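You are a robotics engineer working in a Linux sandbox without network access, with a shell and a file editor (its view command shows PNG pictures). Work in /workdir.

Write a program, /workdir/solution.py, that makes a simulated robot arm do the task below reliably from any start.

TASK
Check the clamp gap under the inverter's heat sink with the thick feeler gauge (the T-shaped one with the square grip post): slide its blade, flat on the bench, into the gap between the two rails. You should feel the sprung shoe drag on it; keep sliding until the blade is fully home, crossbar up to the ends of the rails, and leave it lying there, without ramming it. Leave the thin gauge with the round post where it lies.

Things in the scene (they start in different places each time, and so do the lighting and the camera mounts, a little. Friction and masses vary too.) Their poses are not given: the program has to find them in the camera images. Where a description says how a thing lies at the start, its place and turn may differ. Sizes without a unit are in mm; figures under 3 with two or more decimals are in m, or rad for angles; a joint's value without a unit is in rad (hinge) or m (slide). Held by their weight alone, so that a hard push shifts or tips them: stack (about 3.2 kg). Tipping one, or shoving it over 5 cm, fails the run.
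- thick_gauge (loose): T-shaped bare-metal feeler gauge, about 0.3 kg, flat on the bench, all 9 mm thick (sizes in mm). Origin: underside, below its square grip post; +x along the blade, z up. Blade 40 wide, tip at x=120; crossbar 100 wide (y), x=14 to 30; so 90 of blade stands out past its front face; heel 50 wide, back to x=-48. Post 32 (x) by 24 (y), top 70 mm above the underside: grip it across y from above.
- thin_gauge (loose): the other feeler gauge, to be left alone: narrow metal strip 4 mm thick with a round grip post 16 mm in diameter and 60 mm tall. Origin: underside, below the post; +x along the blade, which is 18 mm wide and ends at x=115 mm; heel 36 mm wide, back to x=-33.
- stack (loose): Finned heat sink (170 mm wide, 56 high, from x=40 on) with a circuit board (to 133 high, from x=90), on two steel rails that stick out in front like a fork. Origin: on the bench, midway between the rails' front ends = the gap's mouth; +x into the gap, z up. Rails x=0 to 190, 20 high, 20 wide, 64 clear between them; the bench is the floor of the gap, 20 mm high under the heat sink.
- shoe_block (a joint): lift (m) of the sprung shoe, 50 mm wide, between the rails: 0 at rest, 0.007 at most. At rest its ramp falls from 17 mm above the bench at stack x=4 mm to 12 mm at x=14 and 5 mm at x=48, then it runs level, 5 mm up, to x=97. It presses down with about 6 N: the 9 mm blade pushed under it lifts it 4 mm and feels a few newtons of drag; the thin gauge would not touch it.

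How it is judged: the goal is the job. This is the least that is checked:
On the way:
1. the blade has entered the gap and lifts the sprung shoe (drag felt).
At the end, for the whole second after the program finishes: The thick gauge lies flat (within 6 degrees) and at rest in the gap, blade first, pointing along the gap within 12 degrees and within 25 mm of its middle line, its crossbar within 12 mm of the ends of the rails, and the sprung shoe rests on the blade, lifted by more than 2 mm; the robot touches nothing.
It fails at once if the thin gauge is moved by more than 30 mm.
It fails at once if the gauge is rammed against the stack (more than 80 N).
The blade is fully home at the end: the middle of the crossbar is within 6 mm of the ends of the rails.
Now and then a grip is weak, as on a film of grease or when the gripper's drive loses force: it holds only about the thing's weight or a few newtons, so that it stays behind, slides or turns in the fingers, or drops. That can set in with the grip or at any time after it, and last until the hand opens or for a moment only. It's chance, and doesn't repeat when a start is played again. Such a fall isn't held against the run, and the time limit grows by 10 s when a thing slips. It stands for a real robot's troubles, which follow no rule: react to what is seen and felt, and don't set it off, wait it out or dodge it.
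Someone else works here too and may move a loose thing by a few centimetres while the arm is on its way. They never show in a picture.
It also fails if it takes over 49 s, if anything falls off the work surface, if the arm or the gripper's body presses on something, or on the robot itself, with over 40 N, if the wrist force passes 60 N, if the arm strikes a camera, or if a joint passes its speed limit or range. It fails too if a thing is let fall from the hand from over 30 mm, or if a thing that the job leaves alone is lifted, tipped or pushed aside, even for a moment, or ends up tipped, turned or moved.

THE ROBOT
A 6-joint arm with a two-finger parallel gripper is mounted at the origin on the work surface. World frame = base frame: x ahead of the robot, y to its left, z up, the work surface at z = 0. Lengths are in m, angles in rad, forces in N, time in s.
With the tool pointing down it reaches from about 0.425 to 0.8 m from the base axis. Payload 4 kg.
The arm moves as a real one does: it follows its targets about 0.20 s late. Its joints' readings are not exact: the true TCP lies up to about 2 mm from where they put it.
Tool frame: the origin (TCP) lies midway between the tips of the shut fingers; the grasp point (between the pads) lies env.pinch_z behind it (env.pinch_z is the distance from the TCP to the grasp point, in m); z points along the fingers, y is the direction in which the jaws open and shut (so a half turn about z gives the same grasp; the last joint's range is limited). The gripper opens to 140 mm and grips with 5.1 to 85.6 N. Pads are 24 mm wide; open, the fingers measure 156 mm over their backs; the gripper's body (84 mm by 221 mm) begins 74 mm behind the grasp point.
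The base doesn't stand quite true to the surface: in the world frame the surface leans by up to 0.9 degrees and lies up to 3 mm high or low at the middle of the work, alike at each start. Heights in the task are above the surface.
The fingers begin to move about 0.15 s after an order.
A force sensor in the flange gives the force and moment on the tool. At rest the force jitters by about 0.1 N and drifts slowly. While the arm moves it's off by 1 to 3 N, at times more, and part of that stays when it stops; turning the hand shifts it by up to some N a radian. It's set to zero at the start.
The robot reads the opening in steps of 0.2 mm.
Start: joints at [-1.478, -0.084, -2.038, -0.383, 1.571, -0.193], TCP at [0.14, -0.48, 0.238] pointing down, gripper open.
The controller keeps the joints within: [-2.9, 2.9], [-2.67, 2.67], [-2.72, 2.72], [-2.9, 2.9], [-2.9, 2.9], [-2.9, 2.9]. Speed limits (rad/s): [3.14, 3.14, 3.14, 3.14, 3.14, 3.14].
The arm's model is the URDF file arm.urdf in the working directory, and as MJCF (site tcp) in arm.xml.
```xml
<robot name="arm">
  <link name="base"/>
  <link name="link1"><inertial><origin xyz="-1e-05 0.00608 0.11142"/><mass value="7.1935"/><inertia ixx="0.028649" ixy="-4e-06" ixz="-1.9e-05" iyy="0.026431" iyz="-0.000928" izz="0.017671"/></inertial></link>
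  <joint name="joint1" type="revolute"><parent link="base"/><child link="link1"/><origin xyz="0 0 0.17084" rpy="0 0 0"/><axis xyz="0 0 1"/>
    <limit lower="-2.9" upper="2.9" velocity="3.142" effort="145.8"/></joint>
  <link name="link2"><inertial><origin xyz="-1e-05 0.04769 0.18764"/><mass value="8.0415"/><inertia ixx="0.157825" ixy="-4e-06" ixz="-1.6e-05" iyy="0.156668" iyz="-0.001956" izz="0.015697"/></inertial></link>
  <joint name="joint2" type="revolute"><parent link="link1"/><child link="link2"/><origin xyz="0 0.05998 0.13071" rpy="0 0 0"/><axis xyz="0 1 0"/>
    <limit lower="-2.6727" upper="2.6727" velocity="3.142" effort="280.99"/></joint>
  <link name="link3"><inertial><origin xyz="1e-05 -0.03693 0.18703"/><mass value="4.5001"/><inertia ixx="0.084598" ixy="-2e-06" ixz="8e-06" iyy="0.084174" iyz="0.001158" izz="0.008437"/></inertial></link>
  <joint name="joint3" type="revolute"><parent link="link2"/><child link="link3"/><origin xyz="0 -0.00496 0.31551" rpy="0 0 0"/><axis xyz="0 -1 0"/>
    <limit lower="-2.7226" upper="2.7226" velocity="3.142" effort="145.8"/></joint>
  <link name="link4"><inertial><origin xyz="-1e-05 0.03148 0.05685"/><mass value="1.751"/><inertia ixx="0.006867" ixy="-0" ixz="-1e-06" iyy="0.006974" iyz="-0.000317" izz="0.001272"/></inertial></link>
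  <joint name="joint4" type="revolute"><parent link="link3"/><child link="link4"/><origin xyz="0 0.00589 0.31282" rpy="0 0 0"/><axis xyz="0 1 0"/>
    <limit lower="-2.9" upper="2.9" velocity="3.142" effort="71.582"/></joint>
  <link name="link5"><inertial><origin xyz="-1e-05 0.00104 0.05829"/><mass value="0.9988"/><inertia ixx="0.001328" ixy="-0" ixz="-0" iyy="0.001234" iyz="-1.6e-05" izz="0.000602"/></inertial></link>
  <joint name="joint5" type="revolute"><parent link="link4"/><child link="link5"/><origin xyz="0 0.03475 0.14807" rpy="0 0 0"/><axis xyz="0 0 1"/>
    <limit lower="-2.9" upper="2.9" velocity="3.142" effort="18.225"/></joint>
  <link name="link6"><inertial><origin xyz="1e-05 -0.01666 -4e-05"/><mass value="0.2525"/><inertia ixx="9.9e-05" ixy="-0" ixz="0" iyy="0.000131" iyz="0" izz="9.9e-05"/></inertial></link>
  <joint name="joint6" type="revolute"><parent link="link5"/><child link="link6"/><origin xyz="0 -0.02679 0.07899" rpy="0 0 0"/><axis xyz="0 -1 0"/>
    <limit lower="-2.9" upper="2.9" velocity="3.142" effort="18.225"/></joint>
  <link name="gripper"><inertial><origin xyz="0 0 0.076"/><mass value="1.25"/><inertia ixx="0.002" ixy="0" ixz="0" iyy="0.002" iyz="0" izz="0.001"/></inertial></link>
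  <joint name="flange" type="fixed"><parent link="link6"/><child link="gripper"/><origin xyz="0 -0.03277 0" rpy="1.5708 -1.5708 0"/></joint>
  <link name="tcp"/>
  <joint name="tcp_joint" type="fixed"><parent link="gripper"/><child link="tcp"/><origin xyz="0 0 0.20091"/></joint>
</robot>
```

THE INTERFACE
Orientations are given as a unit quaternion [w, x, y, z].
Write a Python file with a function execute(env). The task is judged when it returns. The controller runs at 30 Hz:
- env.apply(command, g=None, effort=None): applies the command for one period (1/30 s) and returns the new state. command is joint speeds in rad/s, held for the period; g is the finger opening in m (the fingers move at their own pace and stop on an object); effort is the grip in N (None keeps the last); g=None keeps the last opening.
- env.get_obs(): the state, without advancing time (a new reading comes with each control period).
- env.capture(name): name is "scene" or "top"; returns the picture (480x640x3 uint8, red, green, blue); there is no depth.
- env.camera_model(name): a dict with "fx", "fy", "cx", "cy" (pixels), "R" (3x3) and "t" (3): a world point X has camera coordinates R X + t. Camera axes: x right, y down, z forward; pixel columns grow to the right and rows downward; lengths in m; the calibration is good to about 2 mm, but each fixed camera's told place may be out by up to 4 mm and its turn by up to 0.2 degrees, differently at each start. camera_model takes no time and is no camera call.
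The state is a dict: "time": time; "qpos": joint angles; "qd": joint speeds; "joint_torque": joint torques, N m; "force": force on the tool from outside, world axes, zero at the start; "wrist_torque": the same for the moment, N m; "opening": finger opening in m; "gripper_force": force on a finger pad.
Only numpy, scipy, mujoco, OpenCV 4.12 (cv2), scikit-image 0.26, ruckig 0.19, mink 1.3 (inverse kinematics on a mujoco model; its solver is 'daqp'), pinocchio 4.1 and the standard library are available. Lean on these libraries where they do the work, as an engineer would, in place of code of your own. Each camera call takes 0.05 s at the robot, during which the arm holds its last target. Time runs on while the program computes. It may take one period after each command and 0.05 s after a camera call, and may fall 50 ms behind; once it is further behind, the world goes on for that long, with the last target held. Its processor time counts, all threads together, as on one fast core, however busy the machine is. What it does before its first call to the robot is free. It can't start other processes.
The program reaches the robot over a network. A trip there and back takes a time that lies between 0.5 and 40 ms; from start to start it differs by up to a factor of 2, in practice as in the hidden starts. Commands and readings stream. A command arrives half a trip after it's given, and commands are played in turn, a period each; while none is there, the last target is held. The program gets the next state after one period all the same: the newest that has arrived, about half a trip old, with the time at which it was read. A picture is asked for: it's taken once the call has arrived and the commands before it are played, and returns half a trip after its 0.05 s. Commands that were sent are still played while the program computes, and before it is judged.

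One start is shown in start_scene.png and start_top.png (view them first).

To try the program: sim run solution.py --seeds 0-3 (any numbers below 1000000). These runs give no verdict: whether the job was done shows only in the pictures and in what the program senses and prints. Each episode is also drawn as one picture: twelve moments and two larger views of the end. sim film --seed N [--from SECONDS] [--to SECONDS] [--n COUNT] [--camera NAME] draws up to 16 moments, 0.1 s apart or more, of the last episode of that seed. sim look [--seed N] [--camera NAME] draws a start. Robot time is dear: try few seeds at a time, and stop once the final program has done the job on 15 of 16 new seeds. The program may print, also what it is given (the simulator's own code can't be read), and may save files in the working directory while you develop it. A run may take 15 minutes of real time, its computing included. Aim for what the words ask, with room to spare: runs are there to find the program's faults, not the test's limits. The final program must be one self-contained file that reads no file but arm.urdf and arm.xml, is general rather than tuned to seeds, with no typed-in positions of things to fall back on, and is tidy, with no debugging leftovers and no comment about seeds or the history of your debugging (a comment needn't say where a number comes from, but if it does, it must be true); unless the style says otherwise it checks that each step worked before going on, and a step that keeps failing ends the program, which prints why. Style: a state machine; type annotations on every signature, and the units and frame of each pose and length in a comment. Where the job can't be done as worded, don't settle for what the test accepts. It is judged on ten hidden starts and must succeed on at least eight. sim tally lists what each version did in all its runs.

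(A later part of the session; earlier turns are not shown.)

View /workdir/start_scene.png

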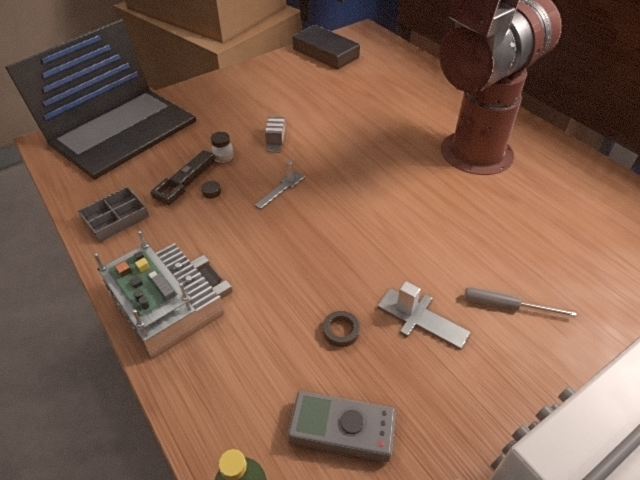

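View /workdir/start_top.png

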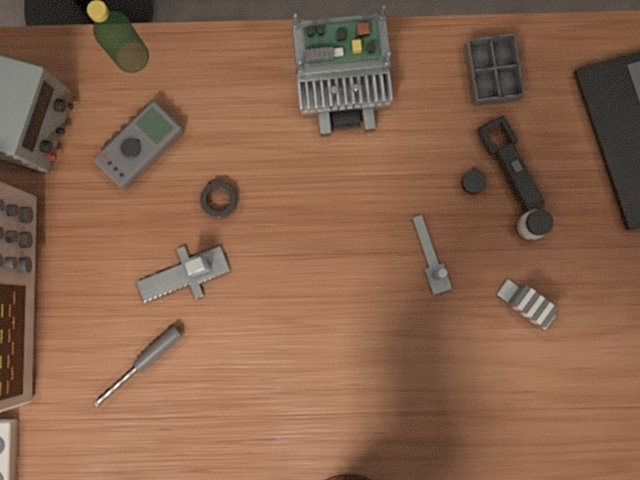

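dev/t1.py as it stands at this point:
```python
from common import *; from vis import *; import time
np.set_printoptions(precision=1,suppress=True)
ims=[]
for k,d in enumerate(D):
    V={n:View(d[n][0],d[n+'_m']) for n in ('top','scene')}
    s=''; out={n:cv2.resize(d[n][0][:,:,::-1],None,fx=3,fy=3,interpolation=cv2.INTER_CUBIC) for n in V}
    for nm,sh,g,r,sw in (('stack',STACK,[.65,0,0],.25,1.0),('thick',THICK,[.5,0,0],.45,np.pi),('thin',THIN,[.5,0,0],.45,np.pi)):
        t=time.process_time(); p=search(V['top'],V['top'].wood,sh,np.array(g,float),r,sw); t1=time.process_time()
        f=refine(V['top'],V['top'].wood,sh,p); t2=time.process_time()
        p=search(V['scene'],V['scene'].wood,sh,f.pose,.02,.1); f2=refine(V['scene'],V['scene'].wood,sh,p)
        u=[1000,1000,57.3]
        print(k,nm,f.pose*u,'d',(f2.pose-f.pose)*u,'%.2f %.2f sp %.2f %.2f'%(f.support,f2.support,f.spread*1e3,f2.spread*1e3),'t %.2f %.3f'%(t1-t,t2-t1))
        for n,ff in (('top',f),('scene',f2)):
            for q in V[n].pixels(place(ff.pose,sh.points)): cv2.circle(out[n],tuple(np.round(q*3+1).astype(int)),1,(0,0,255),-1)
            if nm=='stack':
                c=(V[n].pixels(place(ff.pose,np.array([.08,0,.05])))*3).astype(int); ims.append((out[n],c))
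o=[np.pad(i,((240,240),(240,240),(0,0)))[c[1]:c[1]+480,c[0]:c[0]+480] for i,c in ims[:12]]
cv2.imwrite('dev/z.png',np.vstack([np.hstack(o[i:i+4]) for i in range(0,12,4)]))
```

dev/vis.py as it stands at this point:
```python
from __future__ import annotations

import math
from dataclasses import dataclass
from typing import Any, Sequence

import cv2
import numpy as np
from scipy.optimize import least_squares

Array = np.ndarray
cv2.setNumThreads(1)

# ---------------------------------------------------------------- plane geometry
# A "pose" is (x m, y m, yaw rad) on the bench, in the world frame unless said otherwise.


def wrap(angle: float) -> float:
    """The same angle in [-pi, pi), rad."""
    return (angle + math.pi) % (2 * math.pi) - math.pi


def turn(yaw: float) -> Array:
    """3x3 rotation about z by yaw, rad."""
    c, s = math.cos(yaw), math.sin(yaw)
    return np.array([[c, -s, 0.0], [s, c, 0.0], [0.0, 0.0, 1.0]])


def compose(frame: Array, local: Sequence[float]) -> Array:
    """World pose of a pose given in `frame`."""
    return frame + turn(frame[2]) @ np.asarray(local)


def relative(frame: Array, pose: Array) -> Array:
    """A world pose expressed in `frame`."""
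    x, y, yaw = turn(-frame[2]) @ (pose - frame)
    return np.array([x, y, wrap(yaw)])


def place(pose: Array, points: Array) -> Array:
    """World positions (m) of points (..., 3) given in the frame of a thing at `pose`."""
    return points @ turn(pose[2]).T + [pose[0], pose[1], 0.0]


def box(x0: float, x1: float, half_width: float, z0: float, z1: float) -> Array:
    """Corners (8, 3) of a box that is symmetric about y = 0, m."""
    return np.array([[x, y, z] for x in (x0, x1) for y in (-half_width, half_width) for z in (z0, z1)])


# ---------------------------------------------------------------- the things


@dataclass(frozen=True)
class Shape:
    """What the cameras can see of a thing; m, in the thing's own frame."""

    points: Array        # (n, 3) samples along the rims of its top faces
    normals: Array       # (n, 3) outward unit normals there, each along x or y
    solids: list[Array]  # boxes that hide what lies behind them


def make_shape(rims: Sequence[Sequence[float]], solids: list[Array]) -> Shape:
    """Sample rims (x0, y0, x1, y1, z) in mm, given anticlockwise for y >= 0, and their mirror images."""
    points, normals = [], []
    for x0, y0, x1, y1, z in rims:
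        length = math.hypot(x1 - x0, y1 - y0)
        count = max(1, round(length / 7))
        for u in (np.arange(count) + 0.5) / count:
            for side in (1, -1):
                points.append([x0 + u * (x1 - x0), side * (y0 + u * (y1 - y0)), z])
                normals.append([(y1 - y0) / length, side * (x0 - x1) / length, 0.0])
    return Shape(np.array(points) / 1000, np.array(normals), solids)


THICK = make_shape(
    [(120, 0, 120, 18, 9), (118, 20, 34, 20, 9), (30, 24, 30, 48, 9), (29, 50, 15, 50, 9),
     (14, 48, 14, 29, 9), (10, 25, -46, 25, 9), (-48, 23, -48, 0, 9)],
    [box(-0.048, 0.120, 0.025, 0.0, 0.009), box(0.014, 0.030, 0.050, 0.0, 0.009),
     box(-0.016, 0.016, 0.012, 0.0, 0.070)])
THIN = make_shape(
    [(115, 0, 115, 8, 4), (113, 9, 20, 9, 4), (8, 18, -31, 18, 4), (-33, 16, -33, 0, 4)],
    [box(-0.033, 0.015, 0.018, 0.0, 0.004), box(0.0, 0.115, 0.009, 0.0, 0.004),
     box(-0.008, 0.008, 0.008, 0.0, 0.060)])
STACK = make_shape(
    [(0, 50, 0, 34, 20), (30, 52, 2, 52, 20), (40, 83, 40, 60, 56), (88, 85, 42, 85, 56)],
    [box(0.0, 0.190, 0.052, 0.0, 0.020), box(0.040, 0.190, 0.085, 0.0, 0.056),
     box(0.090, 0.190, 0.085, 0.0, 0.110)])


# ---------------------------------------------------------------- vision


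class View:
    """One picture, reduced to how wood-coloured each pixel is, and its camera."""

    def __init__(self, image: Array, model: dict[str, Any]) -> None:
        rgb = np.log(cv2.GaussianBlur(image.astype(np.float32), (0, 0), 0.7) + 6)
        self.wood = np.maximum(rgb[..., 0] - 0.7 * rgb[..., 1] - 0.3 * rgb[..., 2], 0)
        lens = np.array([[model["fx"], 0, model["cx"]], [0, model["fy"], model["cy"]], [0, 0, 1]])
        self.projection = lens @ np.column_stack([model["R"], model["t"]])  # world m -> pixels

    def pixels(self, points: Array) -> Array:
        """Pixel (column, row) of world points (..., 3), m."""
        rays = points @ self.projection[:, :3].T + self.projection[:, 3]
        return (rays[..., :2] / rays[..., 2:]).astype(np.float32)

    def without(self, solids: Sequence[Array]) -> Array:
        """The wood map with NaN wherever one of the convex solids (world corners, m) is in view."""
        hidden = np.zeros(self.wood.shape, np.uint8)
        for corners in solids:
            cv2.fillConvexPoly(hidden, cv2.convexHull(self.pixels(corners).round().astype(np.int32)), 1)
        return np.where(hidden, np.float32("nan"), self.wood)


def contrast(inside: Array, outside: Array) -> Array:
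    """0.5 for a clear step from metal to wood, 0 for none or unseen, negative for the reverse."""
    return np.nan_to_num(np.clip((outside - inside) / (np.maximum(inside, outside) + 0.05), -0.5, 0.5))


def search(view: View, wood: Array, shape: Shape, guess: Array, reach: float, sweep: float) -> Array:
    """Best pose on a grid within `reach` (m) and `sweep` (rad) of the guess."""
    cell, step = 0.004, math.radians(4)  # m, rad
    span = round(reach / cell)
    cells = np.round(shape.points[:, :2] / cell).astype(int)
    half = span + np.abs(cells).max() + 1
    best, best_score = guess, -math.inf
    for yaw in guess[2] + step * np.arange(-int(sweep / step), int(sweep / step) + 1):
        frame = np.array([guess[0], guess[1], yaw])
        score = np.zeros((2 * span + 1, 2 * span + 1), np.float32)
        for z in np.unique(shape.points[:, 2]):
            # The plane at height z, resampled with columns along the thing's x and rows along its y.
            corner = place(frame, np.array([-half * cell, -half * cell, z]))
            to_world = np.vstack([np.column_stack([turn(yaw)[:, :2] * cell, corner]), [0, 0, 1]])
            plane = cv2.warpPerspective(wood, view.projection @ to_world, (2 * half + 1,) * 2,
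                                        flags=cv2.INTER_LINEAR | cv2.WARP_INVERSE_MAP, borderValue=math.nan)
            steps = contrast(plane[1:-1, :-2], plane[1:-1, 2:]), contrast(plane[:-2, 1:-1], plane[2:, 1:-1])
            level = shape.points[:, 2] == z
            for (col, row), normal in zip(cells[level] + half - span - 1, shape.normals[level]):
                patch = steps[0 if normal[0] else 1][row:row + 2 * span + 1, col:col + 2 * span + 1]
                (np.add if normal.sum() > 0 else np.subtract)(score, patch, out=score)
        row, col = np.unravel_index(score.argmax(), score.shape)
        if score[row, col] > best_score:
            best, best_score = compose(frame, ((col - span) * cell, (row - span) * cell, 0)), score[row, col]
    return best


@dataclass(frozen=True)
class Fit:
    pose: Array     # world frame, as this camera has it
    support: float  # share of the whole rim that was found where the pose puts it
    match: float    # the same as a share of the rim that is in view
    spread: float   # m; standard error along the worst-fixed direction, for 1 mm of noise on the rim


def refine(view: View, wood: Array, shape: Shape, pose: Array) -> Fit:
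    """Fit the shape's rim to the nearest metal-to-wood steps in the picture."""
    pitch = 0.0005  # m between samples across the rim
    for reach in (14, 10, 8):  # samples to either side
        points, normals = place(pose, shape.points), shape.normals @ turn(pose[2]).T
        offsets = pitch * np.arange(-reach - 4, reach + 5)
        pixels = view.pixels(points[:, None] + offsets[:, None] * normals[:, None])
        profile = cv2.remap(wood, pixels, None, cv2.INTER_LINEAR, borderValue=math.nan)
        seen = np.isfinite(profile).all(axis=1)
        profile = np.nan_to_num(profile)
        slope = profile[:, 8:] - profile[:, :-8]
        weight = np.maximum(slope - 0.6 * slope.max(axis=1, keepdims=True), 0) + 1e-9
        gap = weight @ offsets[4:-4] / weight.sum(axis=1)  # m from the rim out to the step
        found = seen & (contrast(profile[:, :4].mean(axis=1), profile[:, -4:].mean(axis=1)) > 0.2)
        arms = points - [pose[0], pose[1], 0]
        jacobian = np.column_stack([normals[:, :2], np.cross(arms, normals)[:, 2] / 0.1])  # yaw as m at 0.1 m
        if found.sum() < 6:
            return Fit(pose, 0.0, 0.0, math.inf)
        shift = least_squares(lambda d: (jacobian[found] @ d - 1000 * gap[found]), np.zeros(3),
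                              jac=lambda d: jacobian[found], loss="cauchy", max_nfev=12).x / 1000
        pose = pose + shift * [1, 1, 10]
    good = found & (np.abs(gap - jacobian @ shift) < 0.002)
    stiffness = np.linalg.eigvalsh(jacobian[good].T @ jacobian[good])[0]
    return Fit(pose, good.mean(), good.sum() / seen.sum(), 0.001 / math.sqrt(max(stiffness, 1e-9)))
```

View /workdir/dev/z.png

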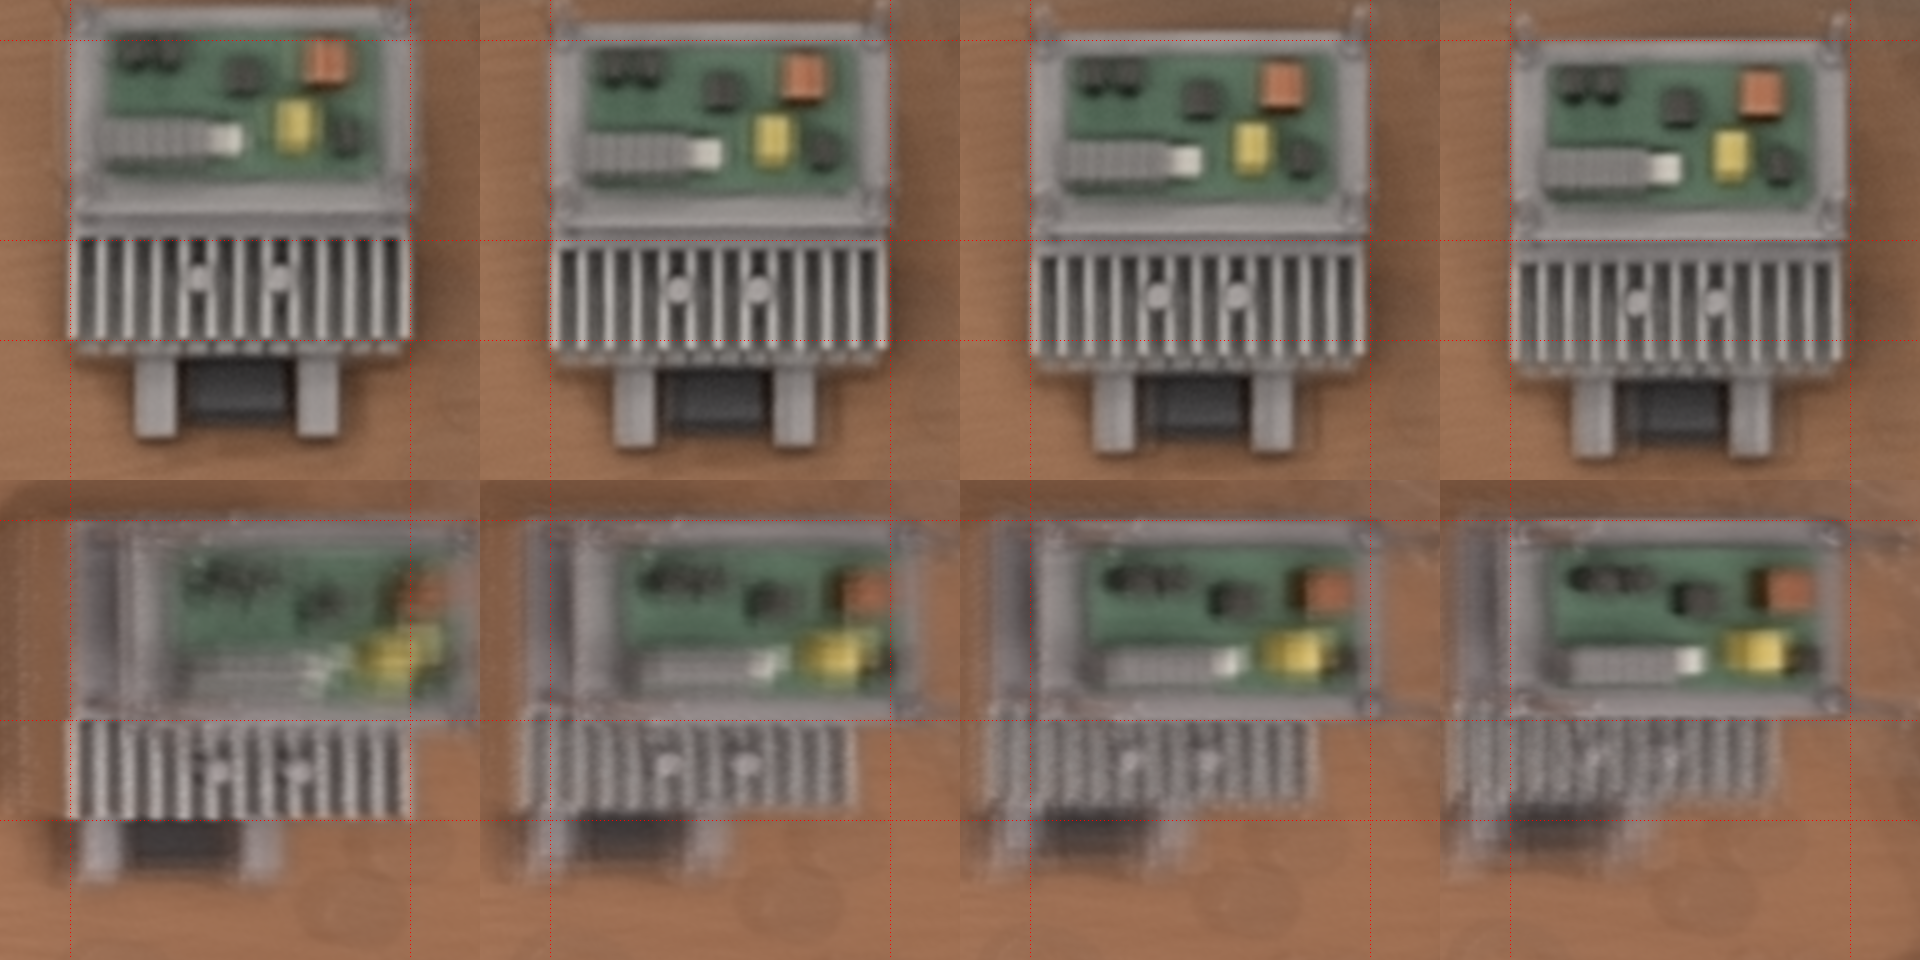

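```bash
cd /workdir; python - <<'E'
s=open('dev/vis.py').read()
s=s.replace("[(0, 50, 0, 34, 20), (30, 52, 2, 52, 20), (40, 83, 40, 60, 56), (88, 85, 42, 85, 56)],","[(0, 51, 0, 33, 20), (30, 52, 2, 52, 20), (186, 85, 42, 85, 56), (175, 83, 105, 83, 95),\n     (190, 0, 190, 28, 95)],")
open('dev/vis.py','w').write(s)
E
python dev/t1.py | grep -v thin
```

```text
0 stack [655.9  14.9  12.9] d [ 5.2 -0.8  0.2] 0.75 0.62 sp 0.39 0.41 t 0.06 0.004
0 thick [ 556.6 -175.1  -84.9] d [ 4.3 -0.7 -0.2] 1.00 0.82 sp 0.31 0.32 t 0.14 0.003
1 stack [639.8 -57.6 -13.5] d [-8.  -1.4 -0.8] 0.74 0.65 sp 0.39 0.42 t 0.06 0.004
1 thick [ 470.  -233.3   40.1] d [-9.6 -5.7  1.1] 0.81 0.85 sp 0.40 0.36 t 0.14 0.004
2 stack [ 647.8 -103.2  -11.9] d [-5.7  8.  -0. ] 0.60 0.64 sp 0.49 0.41 t 0.06 0.004
2 thick [ 479.6 -213.2 -135.7] d [-4.7  7.5  0.2] 1.00 0.85 sp 0.31 0.32 t 0.14 0.003
3 stack [707.7 -58.    3.3] d [ 7.2  6.8 -1.1] 0.52 0.62 sp 0.50 0.44 t 0.07 0.004
3 thick [ 553.5 -233.1   56.9] d [0.4 3.  0.3] 0.79 0.90 sp 0.34 0.32 t 0.15 0.003
4 stack [621.9   0.1  -5.9] d [ 3.9  0.9 -0.6] 0.68 0.55 sp 0.41 0.51 t 0.06 0.003
4 thick [491.9 140.8  83.4] d [ 0.9 -0.7  0.1] 1.00 0.82 sp 0.31 0.37 t 0.14 0.003
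5 stack [696.9  46.7  -0.6] d [3.8 3.1 0.5] 0.92 0.54 sp 0.37 0.43 t 0.06 0.003
5 thick [434.8  82.3  46.1] d [0.2 0.4 0.4] 1.00 0.90 sp 0.31 0.32 t 0.15 0.003
6 stack [660.6 -15.8  -2.7] d [ 5.3  3.  -1.2] 0.81 0.60 sp 0.38 0.49 t 0.06 0.004
6 thick [434.6 289.7 -69.9] d [ 4.9  1.9 -0.1] 0.97 0.69 sp 0.32 0.37 t 0.15 0.004
7 stack [673.  144.5  -7.7] d [0.5 2.  0.3] 0.56 0.52 sp 0.49 0.43 t 0.06 0.003
7 thick [ 480.9 -152.3   74.1] d [-3.1  1.5 -0.5] 1.00 0.94 sp 0.31 0.31 t 0.15 0.004
8 stack [692.2  30.3   8.3] d [-6.5  4.2 -0.3] 0.85 0.58 sp 0.38 0.42 t 0.07 0.005
8 thick [479.9 283.6 -36.7] d [-5.9  1.5 -0. ] 0.88 0.93 sp 0.33 0.33 t 0.16 0.003
9 stack [710.4  22.4   7.9] d [ 5.5 -0.4  0.8] 0.69 0.55 sp 0.45 0.49 t 0.06 0.004
9 thick [529.5 184.2 164.7] d [2.4 1.2 0.3] 0.85 0.50 sp 0.34 0.46 t 0.16 0.003
10 stack [686.1 -57.4  -9.9] d [ 2.4  3.2 -0.3] 0.87 0.58 sp 0.37 0.42 t 0.06 0.004
10 thick [ 552.  -176.2 -112.5] d [1.5 2.9 0.2] 1.00 1.00 sp 0.31 0.31 t 0.15 0.004
11 stack [ 529.8 -111.3  -13.8] d [ 1.2 -0.9 -0.2] 0.50 0.62 sp 0.52 0.49 t 0.06 0.004
11 thick [428.4 292.2  64. ] d [ 2.7 -1.8  0.3] 0.85 0.63 sp 0.32 0.41 t 0.15 0.004
```

```bash
cd /workdir; cat > dev/k.py <<'E'
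import mujoco,numpy as np
np.set_printoptions(precision=4,suppress=True)
m=mujoco.MjModel.from_xml_path('arm.xml');d=mujoco.MjData(m)
for q in ([-1.478,-0.084,-2.038,-0.383,1.571,-0.193],[-1.47859122,-0.08373429,-2.04715868,-0.37859511,1.5707579,-0.19253769],[0,-0.084,-2.038,-0.383,1.571,0],[0,-0.084,-2.038,-0.383,1.571,0.5]):
    d.qpos[:]=q;mujoco.mj_forward(m,d);print(d.site_xpos[0]);print(d.site_xmat[0].reshape(3,3))
print(d.xpos)
E
python dev/k.py; python -c "
import mink,inspect;print(inspect.signature(mink.solve_ik),inspect.signature(mink.FrameTask),inspect.signature(mink.ConfigurationLimit))"
```

```text
[ 0.1408 -0.4797  0.2385]
[[ 0.2819 -0.9594  0.0002]
 [-0.9594 -0.2819  0.0002]
 [-0.0002 -0.0002 -1.    ]]
[ 0.14   -0.4751  0.2326]
[[ 0.2809 -0.9597 -0.0013]
 [-0.9596 -0.2809  0.014 ]
 [-0.0138 -0.0027 -0.9999]]
[0.4907 0.0957 0.2385]
[[ 1.     -0.     -0.0002]
 [-0.     -1.      0.0002]
 [-0.0002 -0.0002 -1.    ]]
[0.4907 0.0957 0.2385]
[[ 0.8776 -0.4794 -0.0002]
 [-0.4794 -0.8776  0.0002]
 [-0.0003 -0.0001 -1.    ]]
[[ 0.      0.      0.    ]
 [ 0.      0.      0.1708]
 [ 0.      0.06    0.3015]
 [-0.0265  0.055   0.6159]
 [ 0.2637  0.0609  0.499 ]
 [ 0.4117  0.0957  0.499 ]
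 [ 0.4907  0.0957  0.4721]
 [ 0.4907  0.0957  0.4394]]
(configuration: mink.configuration.Configuration, tasks: Sequence[mink.tasks.task.BaseTask], dt: float, solver: str, damping: float = 1e-12, safety_break: bool = False, limits: Optional[Sequence[mink.limits.limit.Limit]] = None, constraints: Optional[Sequence[mink.tasks.task.Task]] = None, **kwargs) -> numpy.ndarray (frame_name: 'str | int', frame_type: 'str', position_cost: 'npt.ArrayLike', orientation_cost: 'npt.ArrayLike', gain: 'float' = 1.0, lm_damping: 'float' = 0.0) (model: mujoco._structs.MjModel, gain: float = 0.95, min_distance_from_limits: float = 0.0)
```

```bash
cd /workdir; cat > dev/log.py <<'E'

# ---- dev wrapper
import pickle as _pk
_run = execute
class _Env:
    def __init__(s, env): s.e=env; s.pinch_z=env.pinch_z; s.log=[]; s.pics=[]; s.o=None
    def apply(s,c,g=None,effort=None):
        o=s.e.apply(c,g=g,effort=effort); s.o=o; s.log.append(dict(o,cmd=np.array(c),g=g,effort=effort,**{k:np.copy(v) for k,v in TAG.items()})); return o
    def get_obs(s): s.o=s.e.get_obs(); return s.o
    def capture(s,n):
        im=s.e.capture(n); s.pics.append((n,im,s.o)); return im
    def camera_model(s,n): return s.e.camera_model(n)
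TAG={}
def execute(env):
    e=_Env(env)
    try: _run(e)
    finally:
        m={n:env.camera_model(n) for n in ('top','scene')}
        key='%08x'%(abs(hash(tuple(np.round(m['top']['t'],6))))%2**32)
        print('log',key)
        _pk.dump(dict(log=e.log,pics=e.pics,m=m),open('/workdir/dev/r_%s.pkl'%key,'wb'))
E
cat > dev/exp.py <<'E'
import mujoco, mink
from ruckig import Ruckig, InputParameter, Trajectory
def execute(env):
    m=mujoco.MjModel.from_xml_path('arm.xml'); cfg=mink.Configuration(m); task=mink.FrameTask('tcp','site',1.,1.)
    o=env.get_obs(); q=np.array([-1.478, -0.084, -2.038, -0.383, 1.571, -0.193]); cfg.update(q)
    V=View(env.capture('top'),env.camera_model('top'))
    g=refine(V,V.wood,THICK,search(V,V.wood,THICK,np.array([.5,0,0]),.45,np.pi)).pose
    s=refine(V,V.wood,STACK,search(V,V.wood,STACK,np.array([.65,0,0]),.25,1.)).pose
    print(g,s)
    st=dict(x=np.array([.1408,-.4797,.25,-1.285]),g=.07,e=60,o=o)
    def go(x):
        R=turn(x[3])@np.diag([1,-1,-1.]); task.set_target(mink.SE3.from_rotation_and_translation(mink.SO3.from_matrix(R),x[:3]-[0,0,.0115]))
        q0=cfg.q
        for _ in range(2): cfg.integrate_inplace(mink.solve_ik(cfg,[task],1.,'daqp',1e-8),1.)
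        TAG['q']=cfg.q; TAG['x']=x; st['x']=x; st['o']=env.apply((cfg.q-q0)*30,g=st['g'],effort=st['e'])
    def hold(t):
        for _ in range(int(t*30)): go(st['x'])
    def move(x,v=1):
        c=lambda x:[np.hypot(x[0],x[1]),np.arctan2(x[1],x[0]),x[2],x[3]]
        i=InputParameter(4); i.current_position=c(st['x']); i.target_position=c(x); i.max_velocity=[.4*v,1.1*v,.3*v,1.7*v]; i.max_acceleration=[1,2.5,1,4]; i.max_jerk=[6,15,6,25]
        tr=Trajectory(4); Ruckig(4).calculate(i,tr)
        for t in np.arange(1/30,tr.duration+1/30,1/30):
            r,a,z,y=tr.at_time(min(t,tr.duration))[0]; go(np.array([r*np.cos(a),r*np.sin(a),z,y]))
    def pics(): env.capture('top'); env.capture('scene')
    def touch():
        f0=st['o']['force'][2]
        while st['o']['force'][2]<f0+8 and st['x'][2]>.02: go(st['x']-[0,0,.0003,0])
    move(np.array([g[0],g[1],.13,g[2]])); hold(1); pics()
    move(np.array([g[0],g[1],.054,g[2]])); hold(1); st['g']=0; hold(1.5)
    move(st['x']+[0,0,.03,0]); hold(1)
    p=compose(s,(-.15,0,0)); move(np.array([p[0],p[1],.084,p[2]])); hold(1); pics()
    move(st['x']-[0,0,.022,0]); hold(.5); touch(); hold(1); st['e']=8; hold(1); st['e']=60; hold(1); pics()
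    move(st['x']+[0,0,.0015,0]); hold(1)
    f0=st['o']['force']; d=turn(s[2])[:,0]
    for k in range(200):
        go(st['x']+np.r_[d*(.001 if k<100 else .0003),0])
        if (f0-st['o']['force'])@d>18: break
    hold(1); pics(); st['g']=.07; hold(1); move(st['x']+[0,0,.09,0]); hold(.3); pics(); move(st['x']+[-.1,-.1,0.05,0]); hold(.3); pics()
E
cat dev/vis.py dev/exp.py dev/log.py > dev/run.py; sim run dev/run.py --seeds 4
```

```text
seed 4: ran (29.63 s, 0.3 s of it while the program computed)
  peaks (forces smoothed over 0.04 s; joint_speed as a share of its limit): {'wrist_N': 19.77, 'joint_speed': 0.42}
  printed:
    [0.43479162 0.08234231 0.80408516] [ 0.69685343  0.04674696 -0.01127724]
    log ad6dc73f
seed 4 drawn, picture: /workdir/pics/film_13_4.png
1 run
```

View /workdir/pics/film_13_4.png

```bash
cd /workdir; python -c "import matplotlib" ; cat > dev/plot.py <<'E'
import pickle,sys,numpy as np,cv2,mujoco
m=mujoco.MjModel.from_xml_path('/workdir/arm.xml');dd=mujoco.MjData(m)
def load(k):
    r=pickle.load(open(f'/workdir/dev/r_{k}.pkl','rb')); L=r['log']
    A={k:np.array([l[k] for l in L]) for k in L[-1] if k not in('g','effort') and k in L[0]}
    P=[];G=[];T=[]
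    for q in A['qpos']:
        dd.qpos[:]=q;mujoco.mj_forward(m,dd);R=dd.site_xmat[0].reshape(3,3);P.append(dd.site_xpos[0]-.0115*R[:,2]);G.append(dd.qfrc_bias.copy());T.append(R[:2,2].copy())
    A['p']=np.array(P);A['grav']=np.array(G);A['tilt']=np.array(T);return r,A
def plot(t,series,fn='/workdir/dev/p.png',W=1800,H=230):
    o=[]
    for name,y in series:
        y=np.asarray(y,float).reshape(len(t),-1); im=np.full((H,W,3),255,np.uint8); lo,hi=y.min(),y.max()+1e-9
        X=lambda v:60+(v-t[0])/(t[-1]-t[0])*(W-70); Y=lambda v:H-15-(v-lo)/(hi-lo)*(H-30)
        for s in range(int(t[0])+1,int(t[-1])+1): cv2.line(im,(int(X(s)),0),(int(X(s)),H),(225,)*3); cv2.putText(im,str(s),(int(X(s)),H-2),0,.4,(0,0,0))
        for v in np.linspace(lo,hi,5): cv2.line(im,(60,int(Y(v))),(W,int(Y(v))),(225,)*3); cv2.putText(im,'%.3g'%v,(0,int(Y(v))+4),0,.4,(0,0,0))
        for j,c in zip(range(y.shape[1]),[(0,0,255),(0,150,0),(255,0,0),(0,170,200),(200,0,200),(0,0,0)]): cv2.polylines(im,[np.c_[X(t),Y(y[:,j])].astype(np.int32)],False,c,1,cv2.LINE_AA)
        cv2.putText(im,name,(70,14),0,.5,(0,0,0)); o.append(im)
    cv2.imwrite(fn,np.vstack(o))
E
cat > dev/a1.py <<'E'
from plot import *
r,A=load('ad6dc73f');t=A['time']
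dq=A['qpos']-np.vstack([A['q'][:1]]*6+[A['q'][:-6]])
dx=A['p']-np.vstack([A['x'][:1]]*6+[A['x'][:-6]])[:,:3]
plot(t,[('p',A['p']),('dq mrad',np.clip(dq*1e3,-15,15)),('dx mm',np.clip(dx*1e3,-10,10)),('grav',A['grav']),('F',A['force']),('M',A['wrist_torque']),('open',A['opening']),('gf',A['gripper_force'])])
ims=[p[1][:,:,::-1] for p in r['pics'][1:]]
cv2.imwrite('/workdir/dev/z.png',np.vstack([np.hstack(ims[0:6:2]),np.hstack(ims[1:6:2]),np.hstack(ims[6:12:2]),np.hstack(ims[7:12:2])]))
E
python dev/a1.py
```

View /workdir/dev/p.png

View /workdir/dev/z.png

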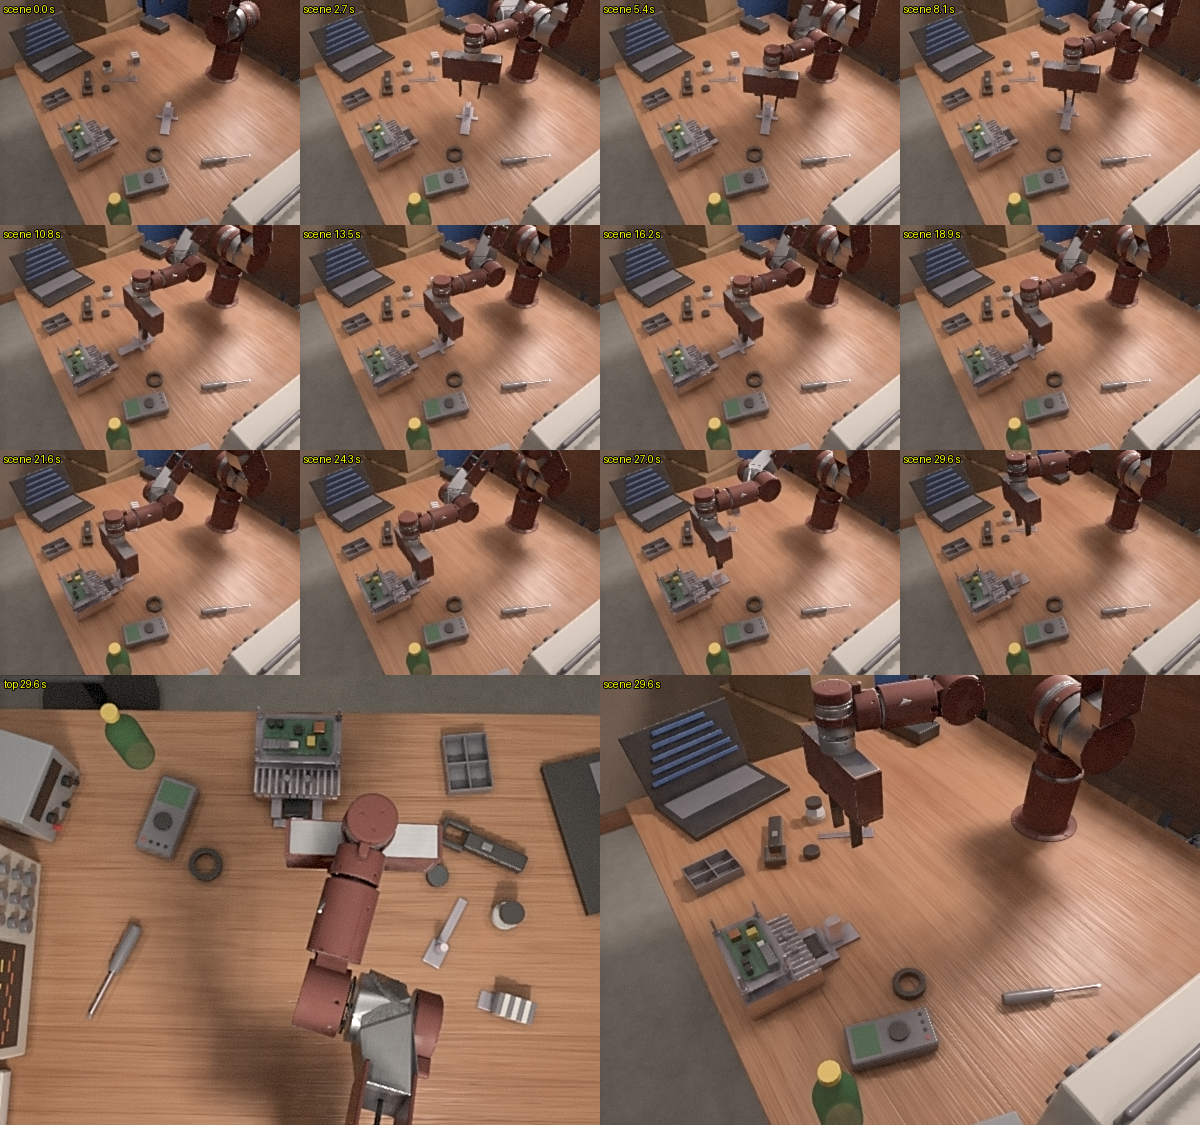

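```text
Traceback (most recent call last):
  File "<string>", line 1, in <module>
    import matplotlib
ModuleNotFoundError: No module named 'matplotlib'
```

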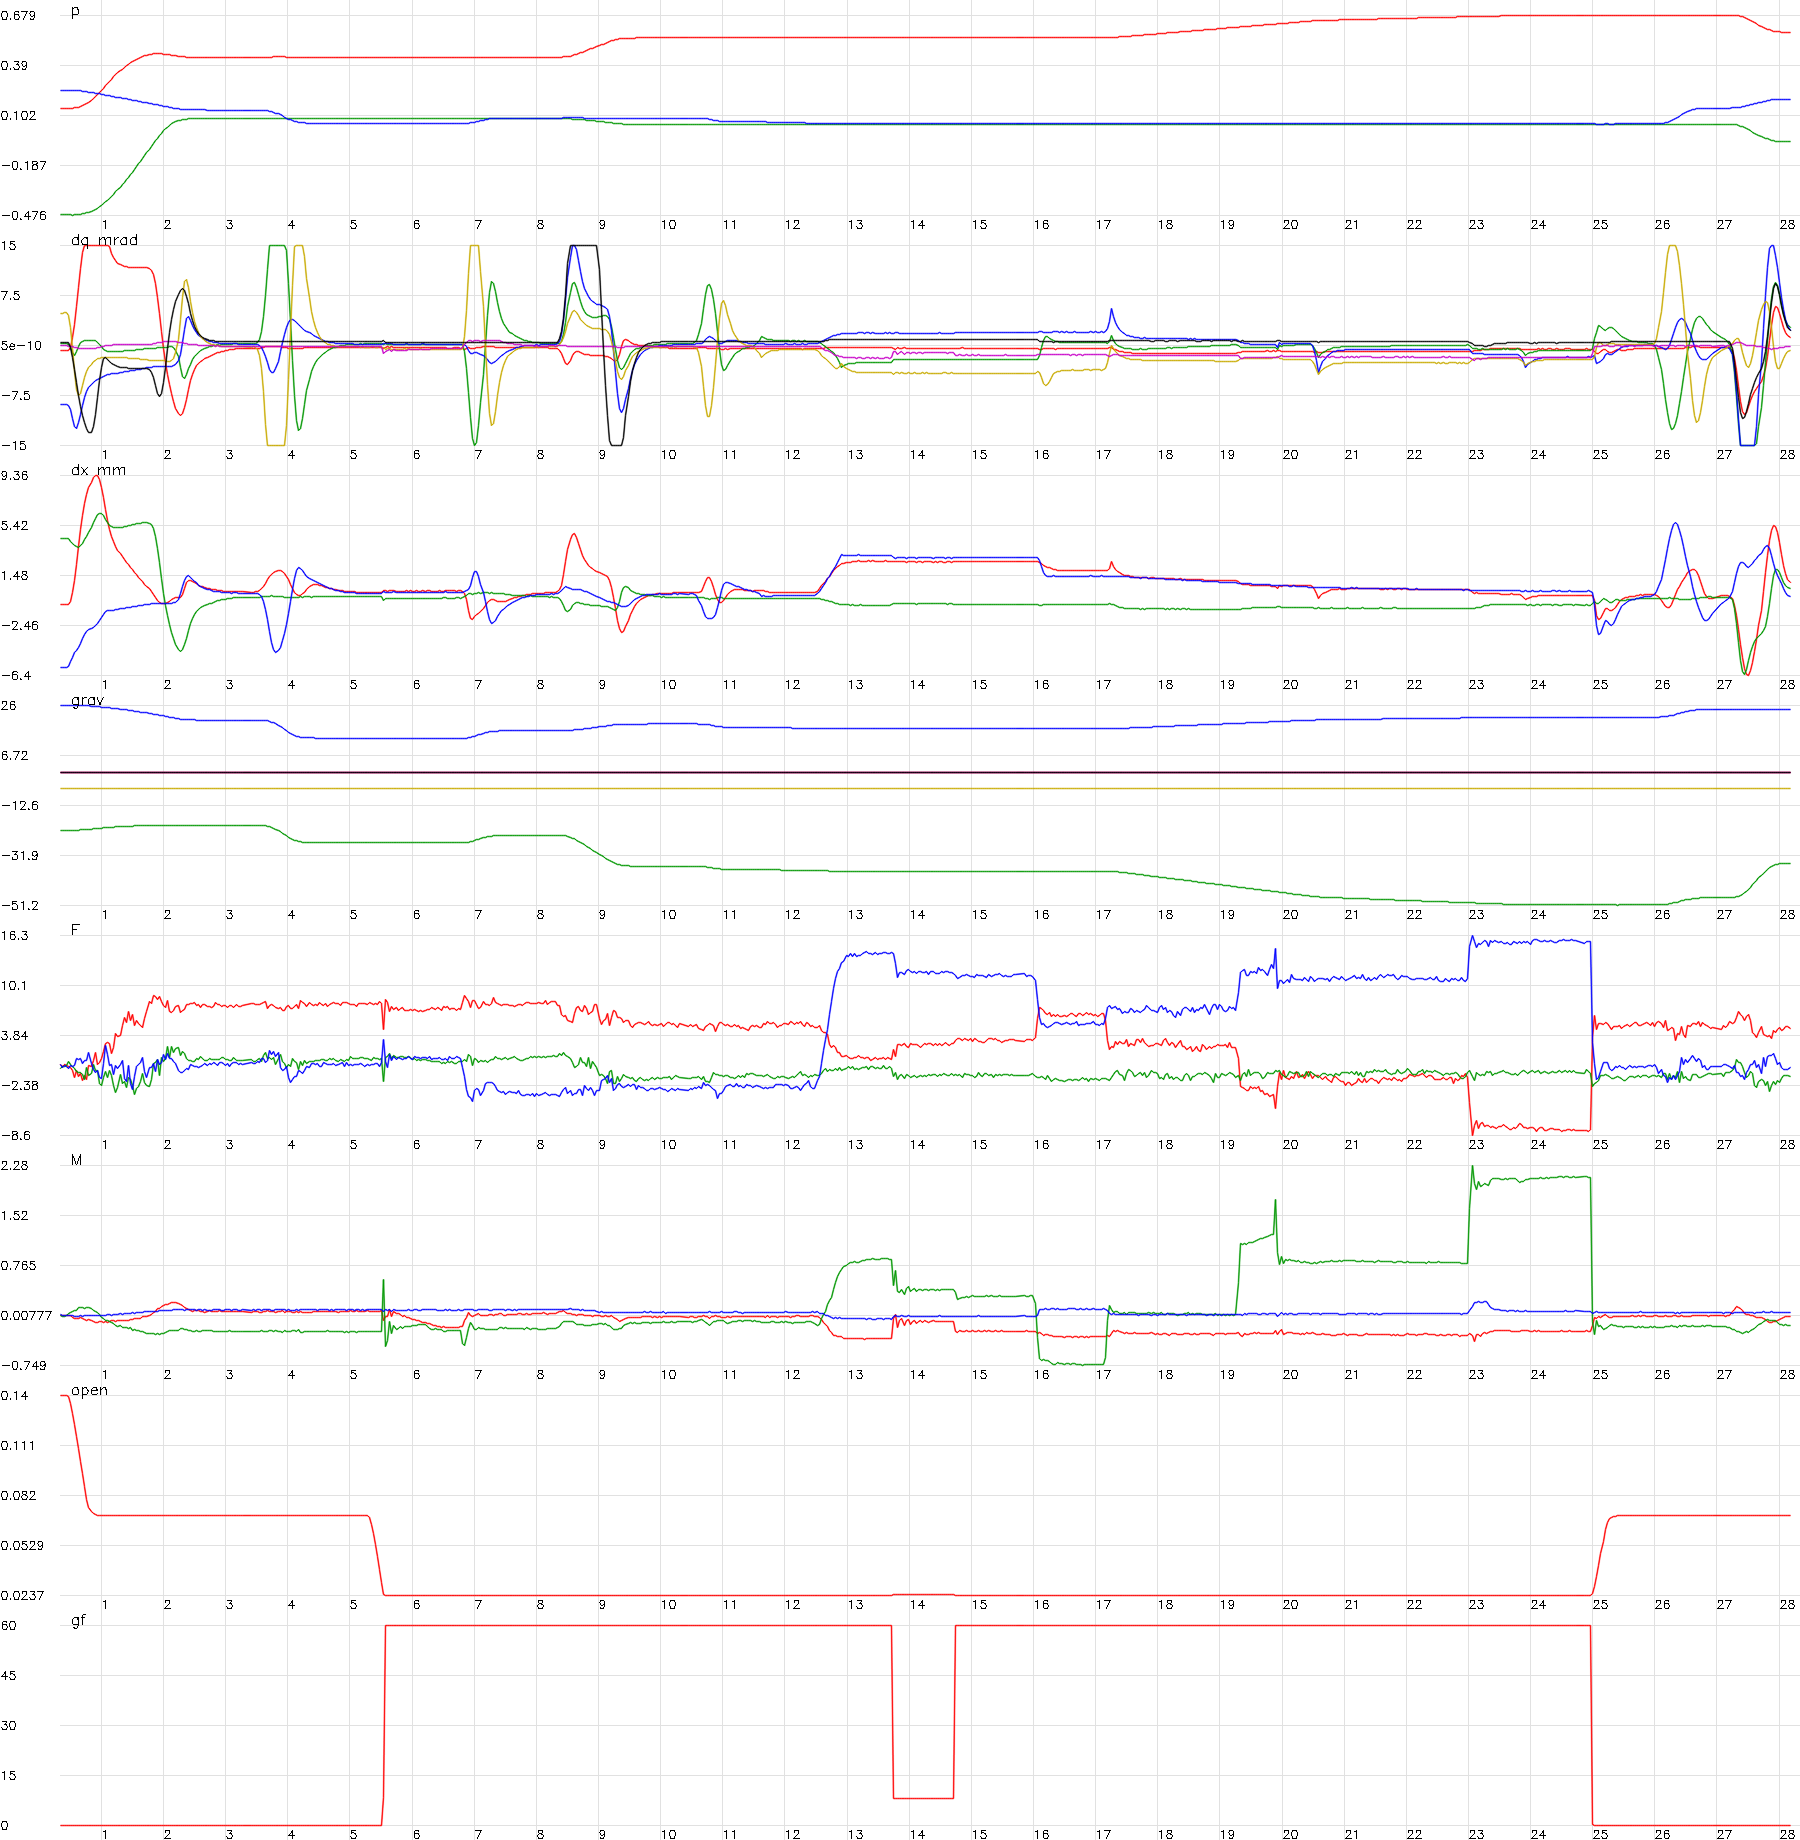

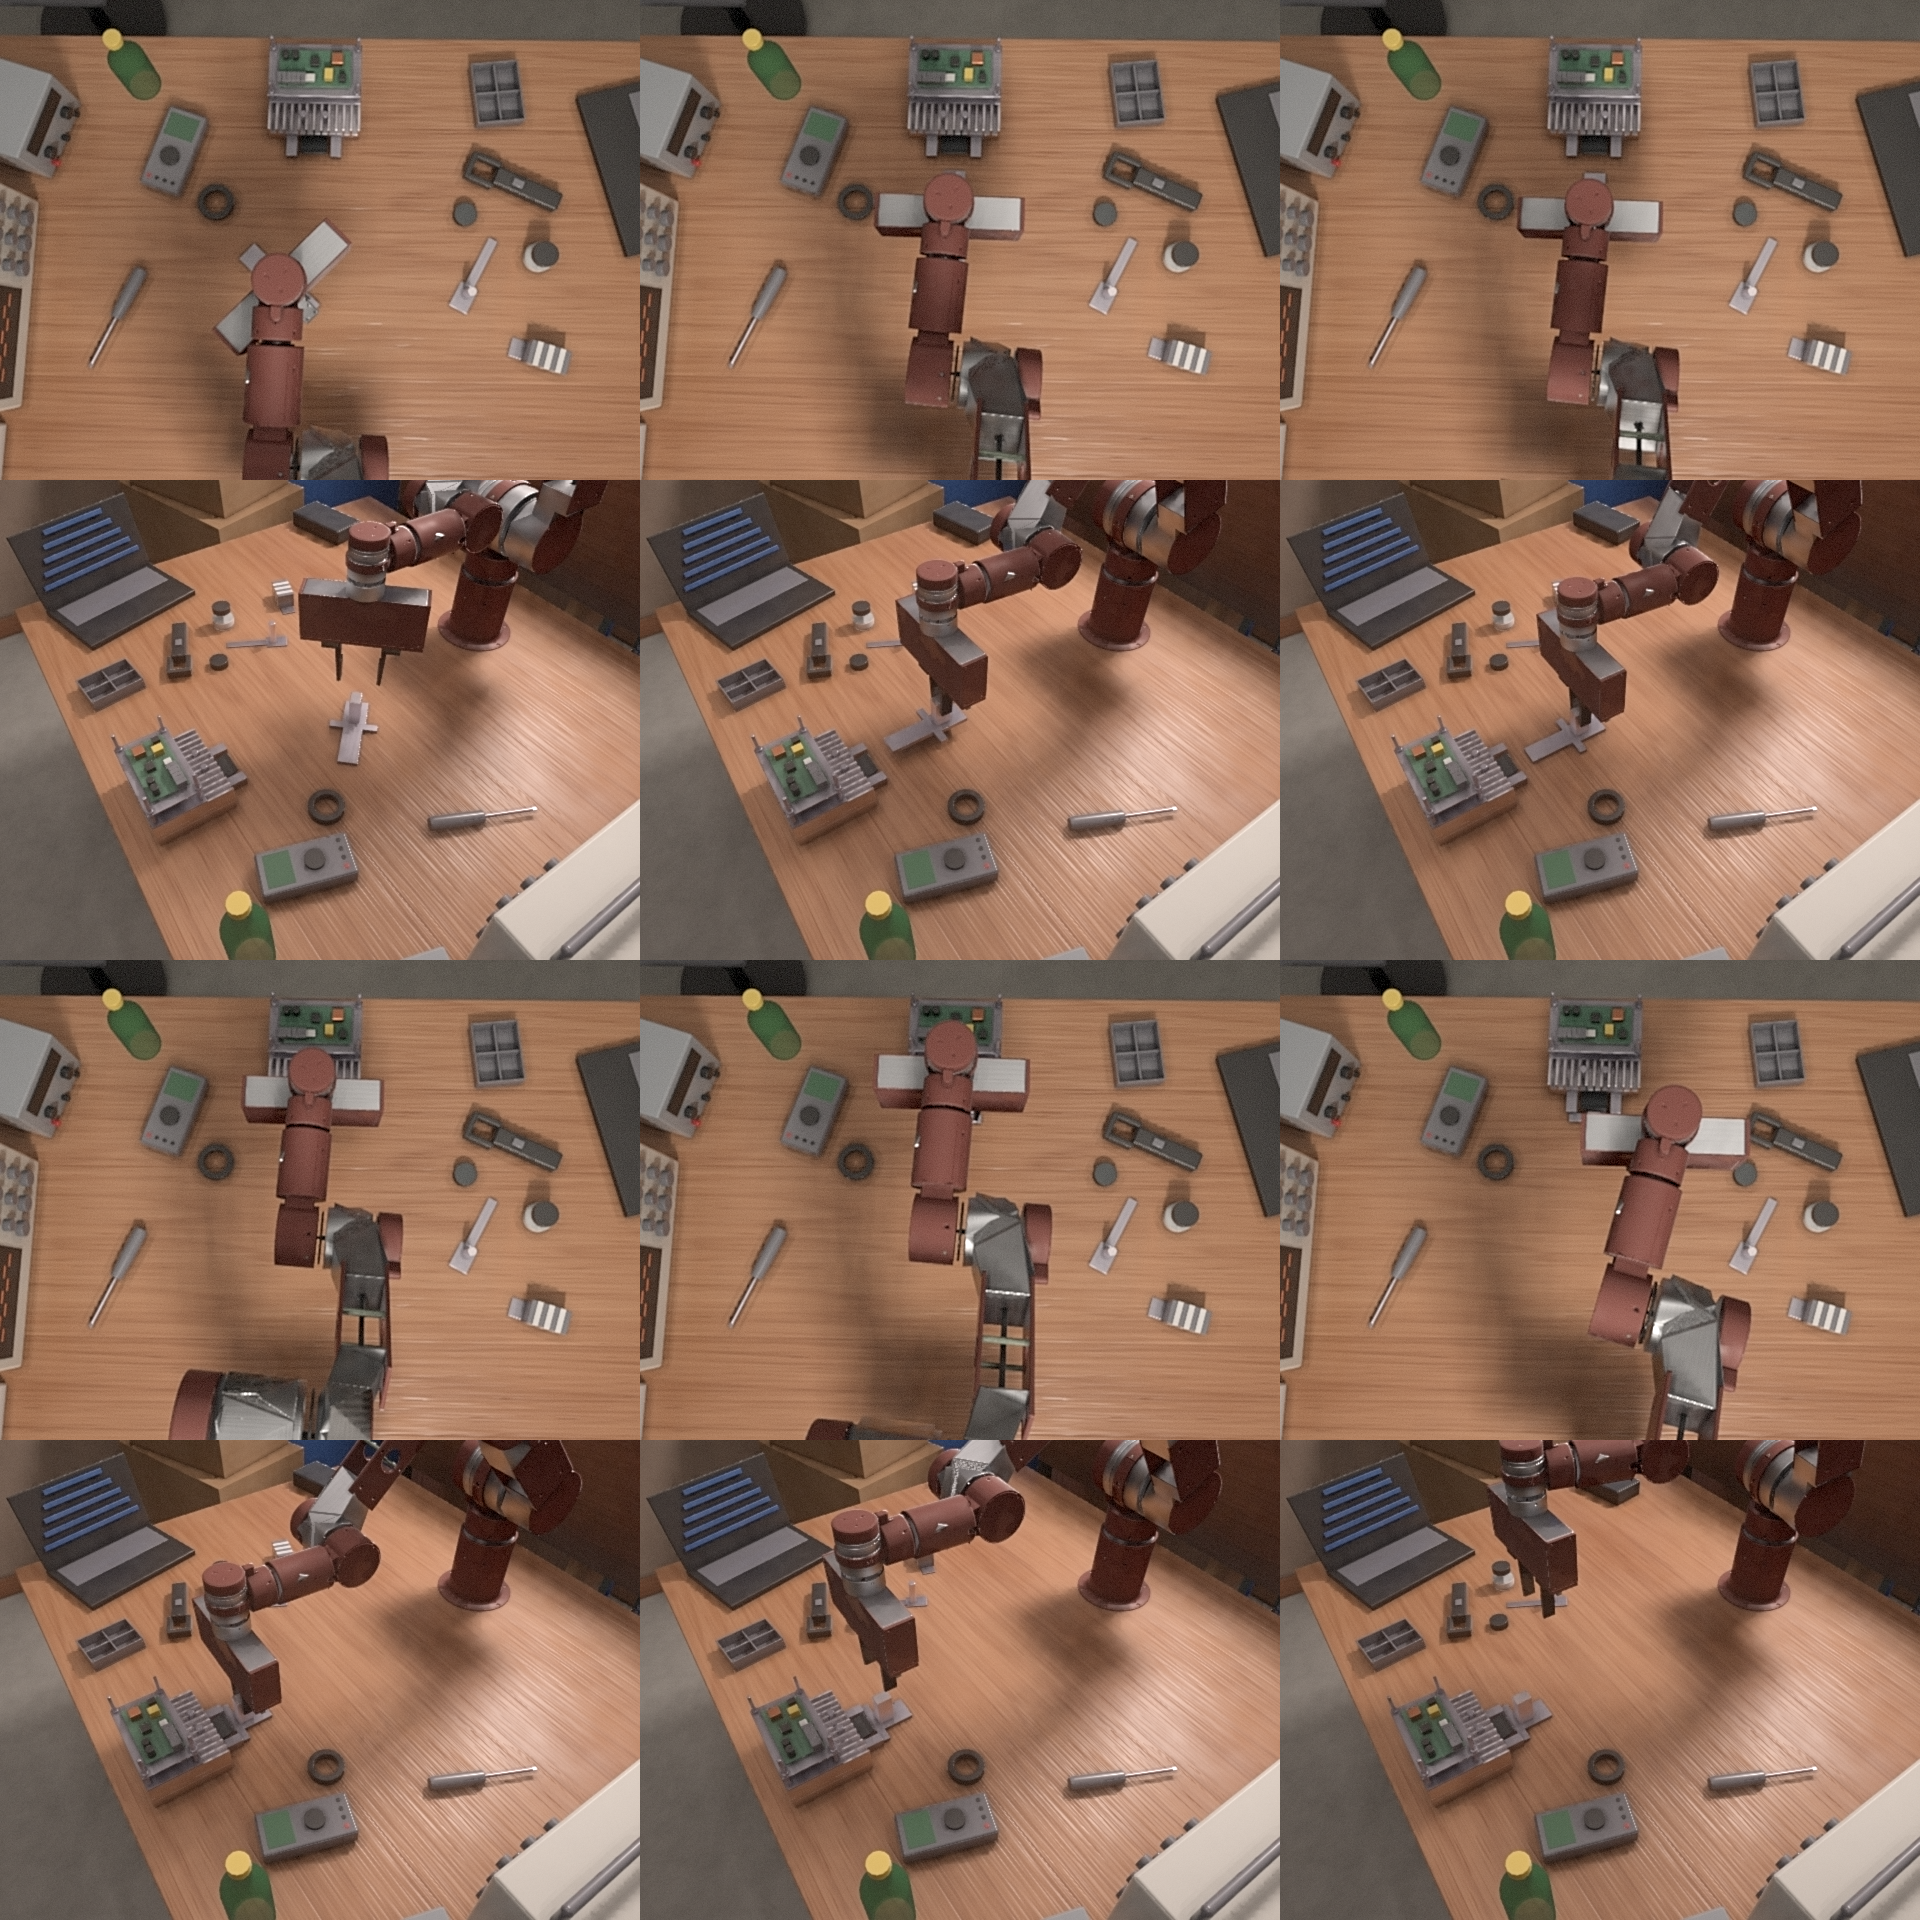

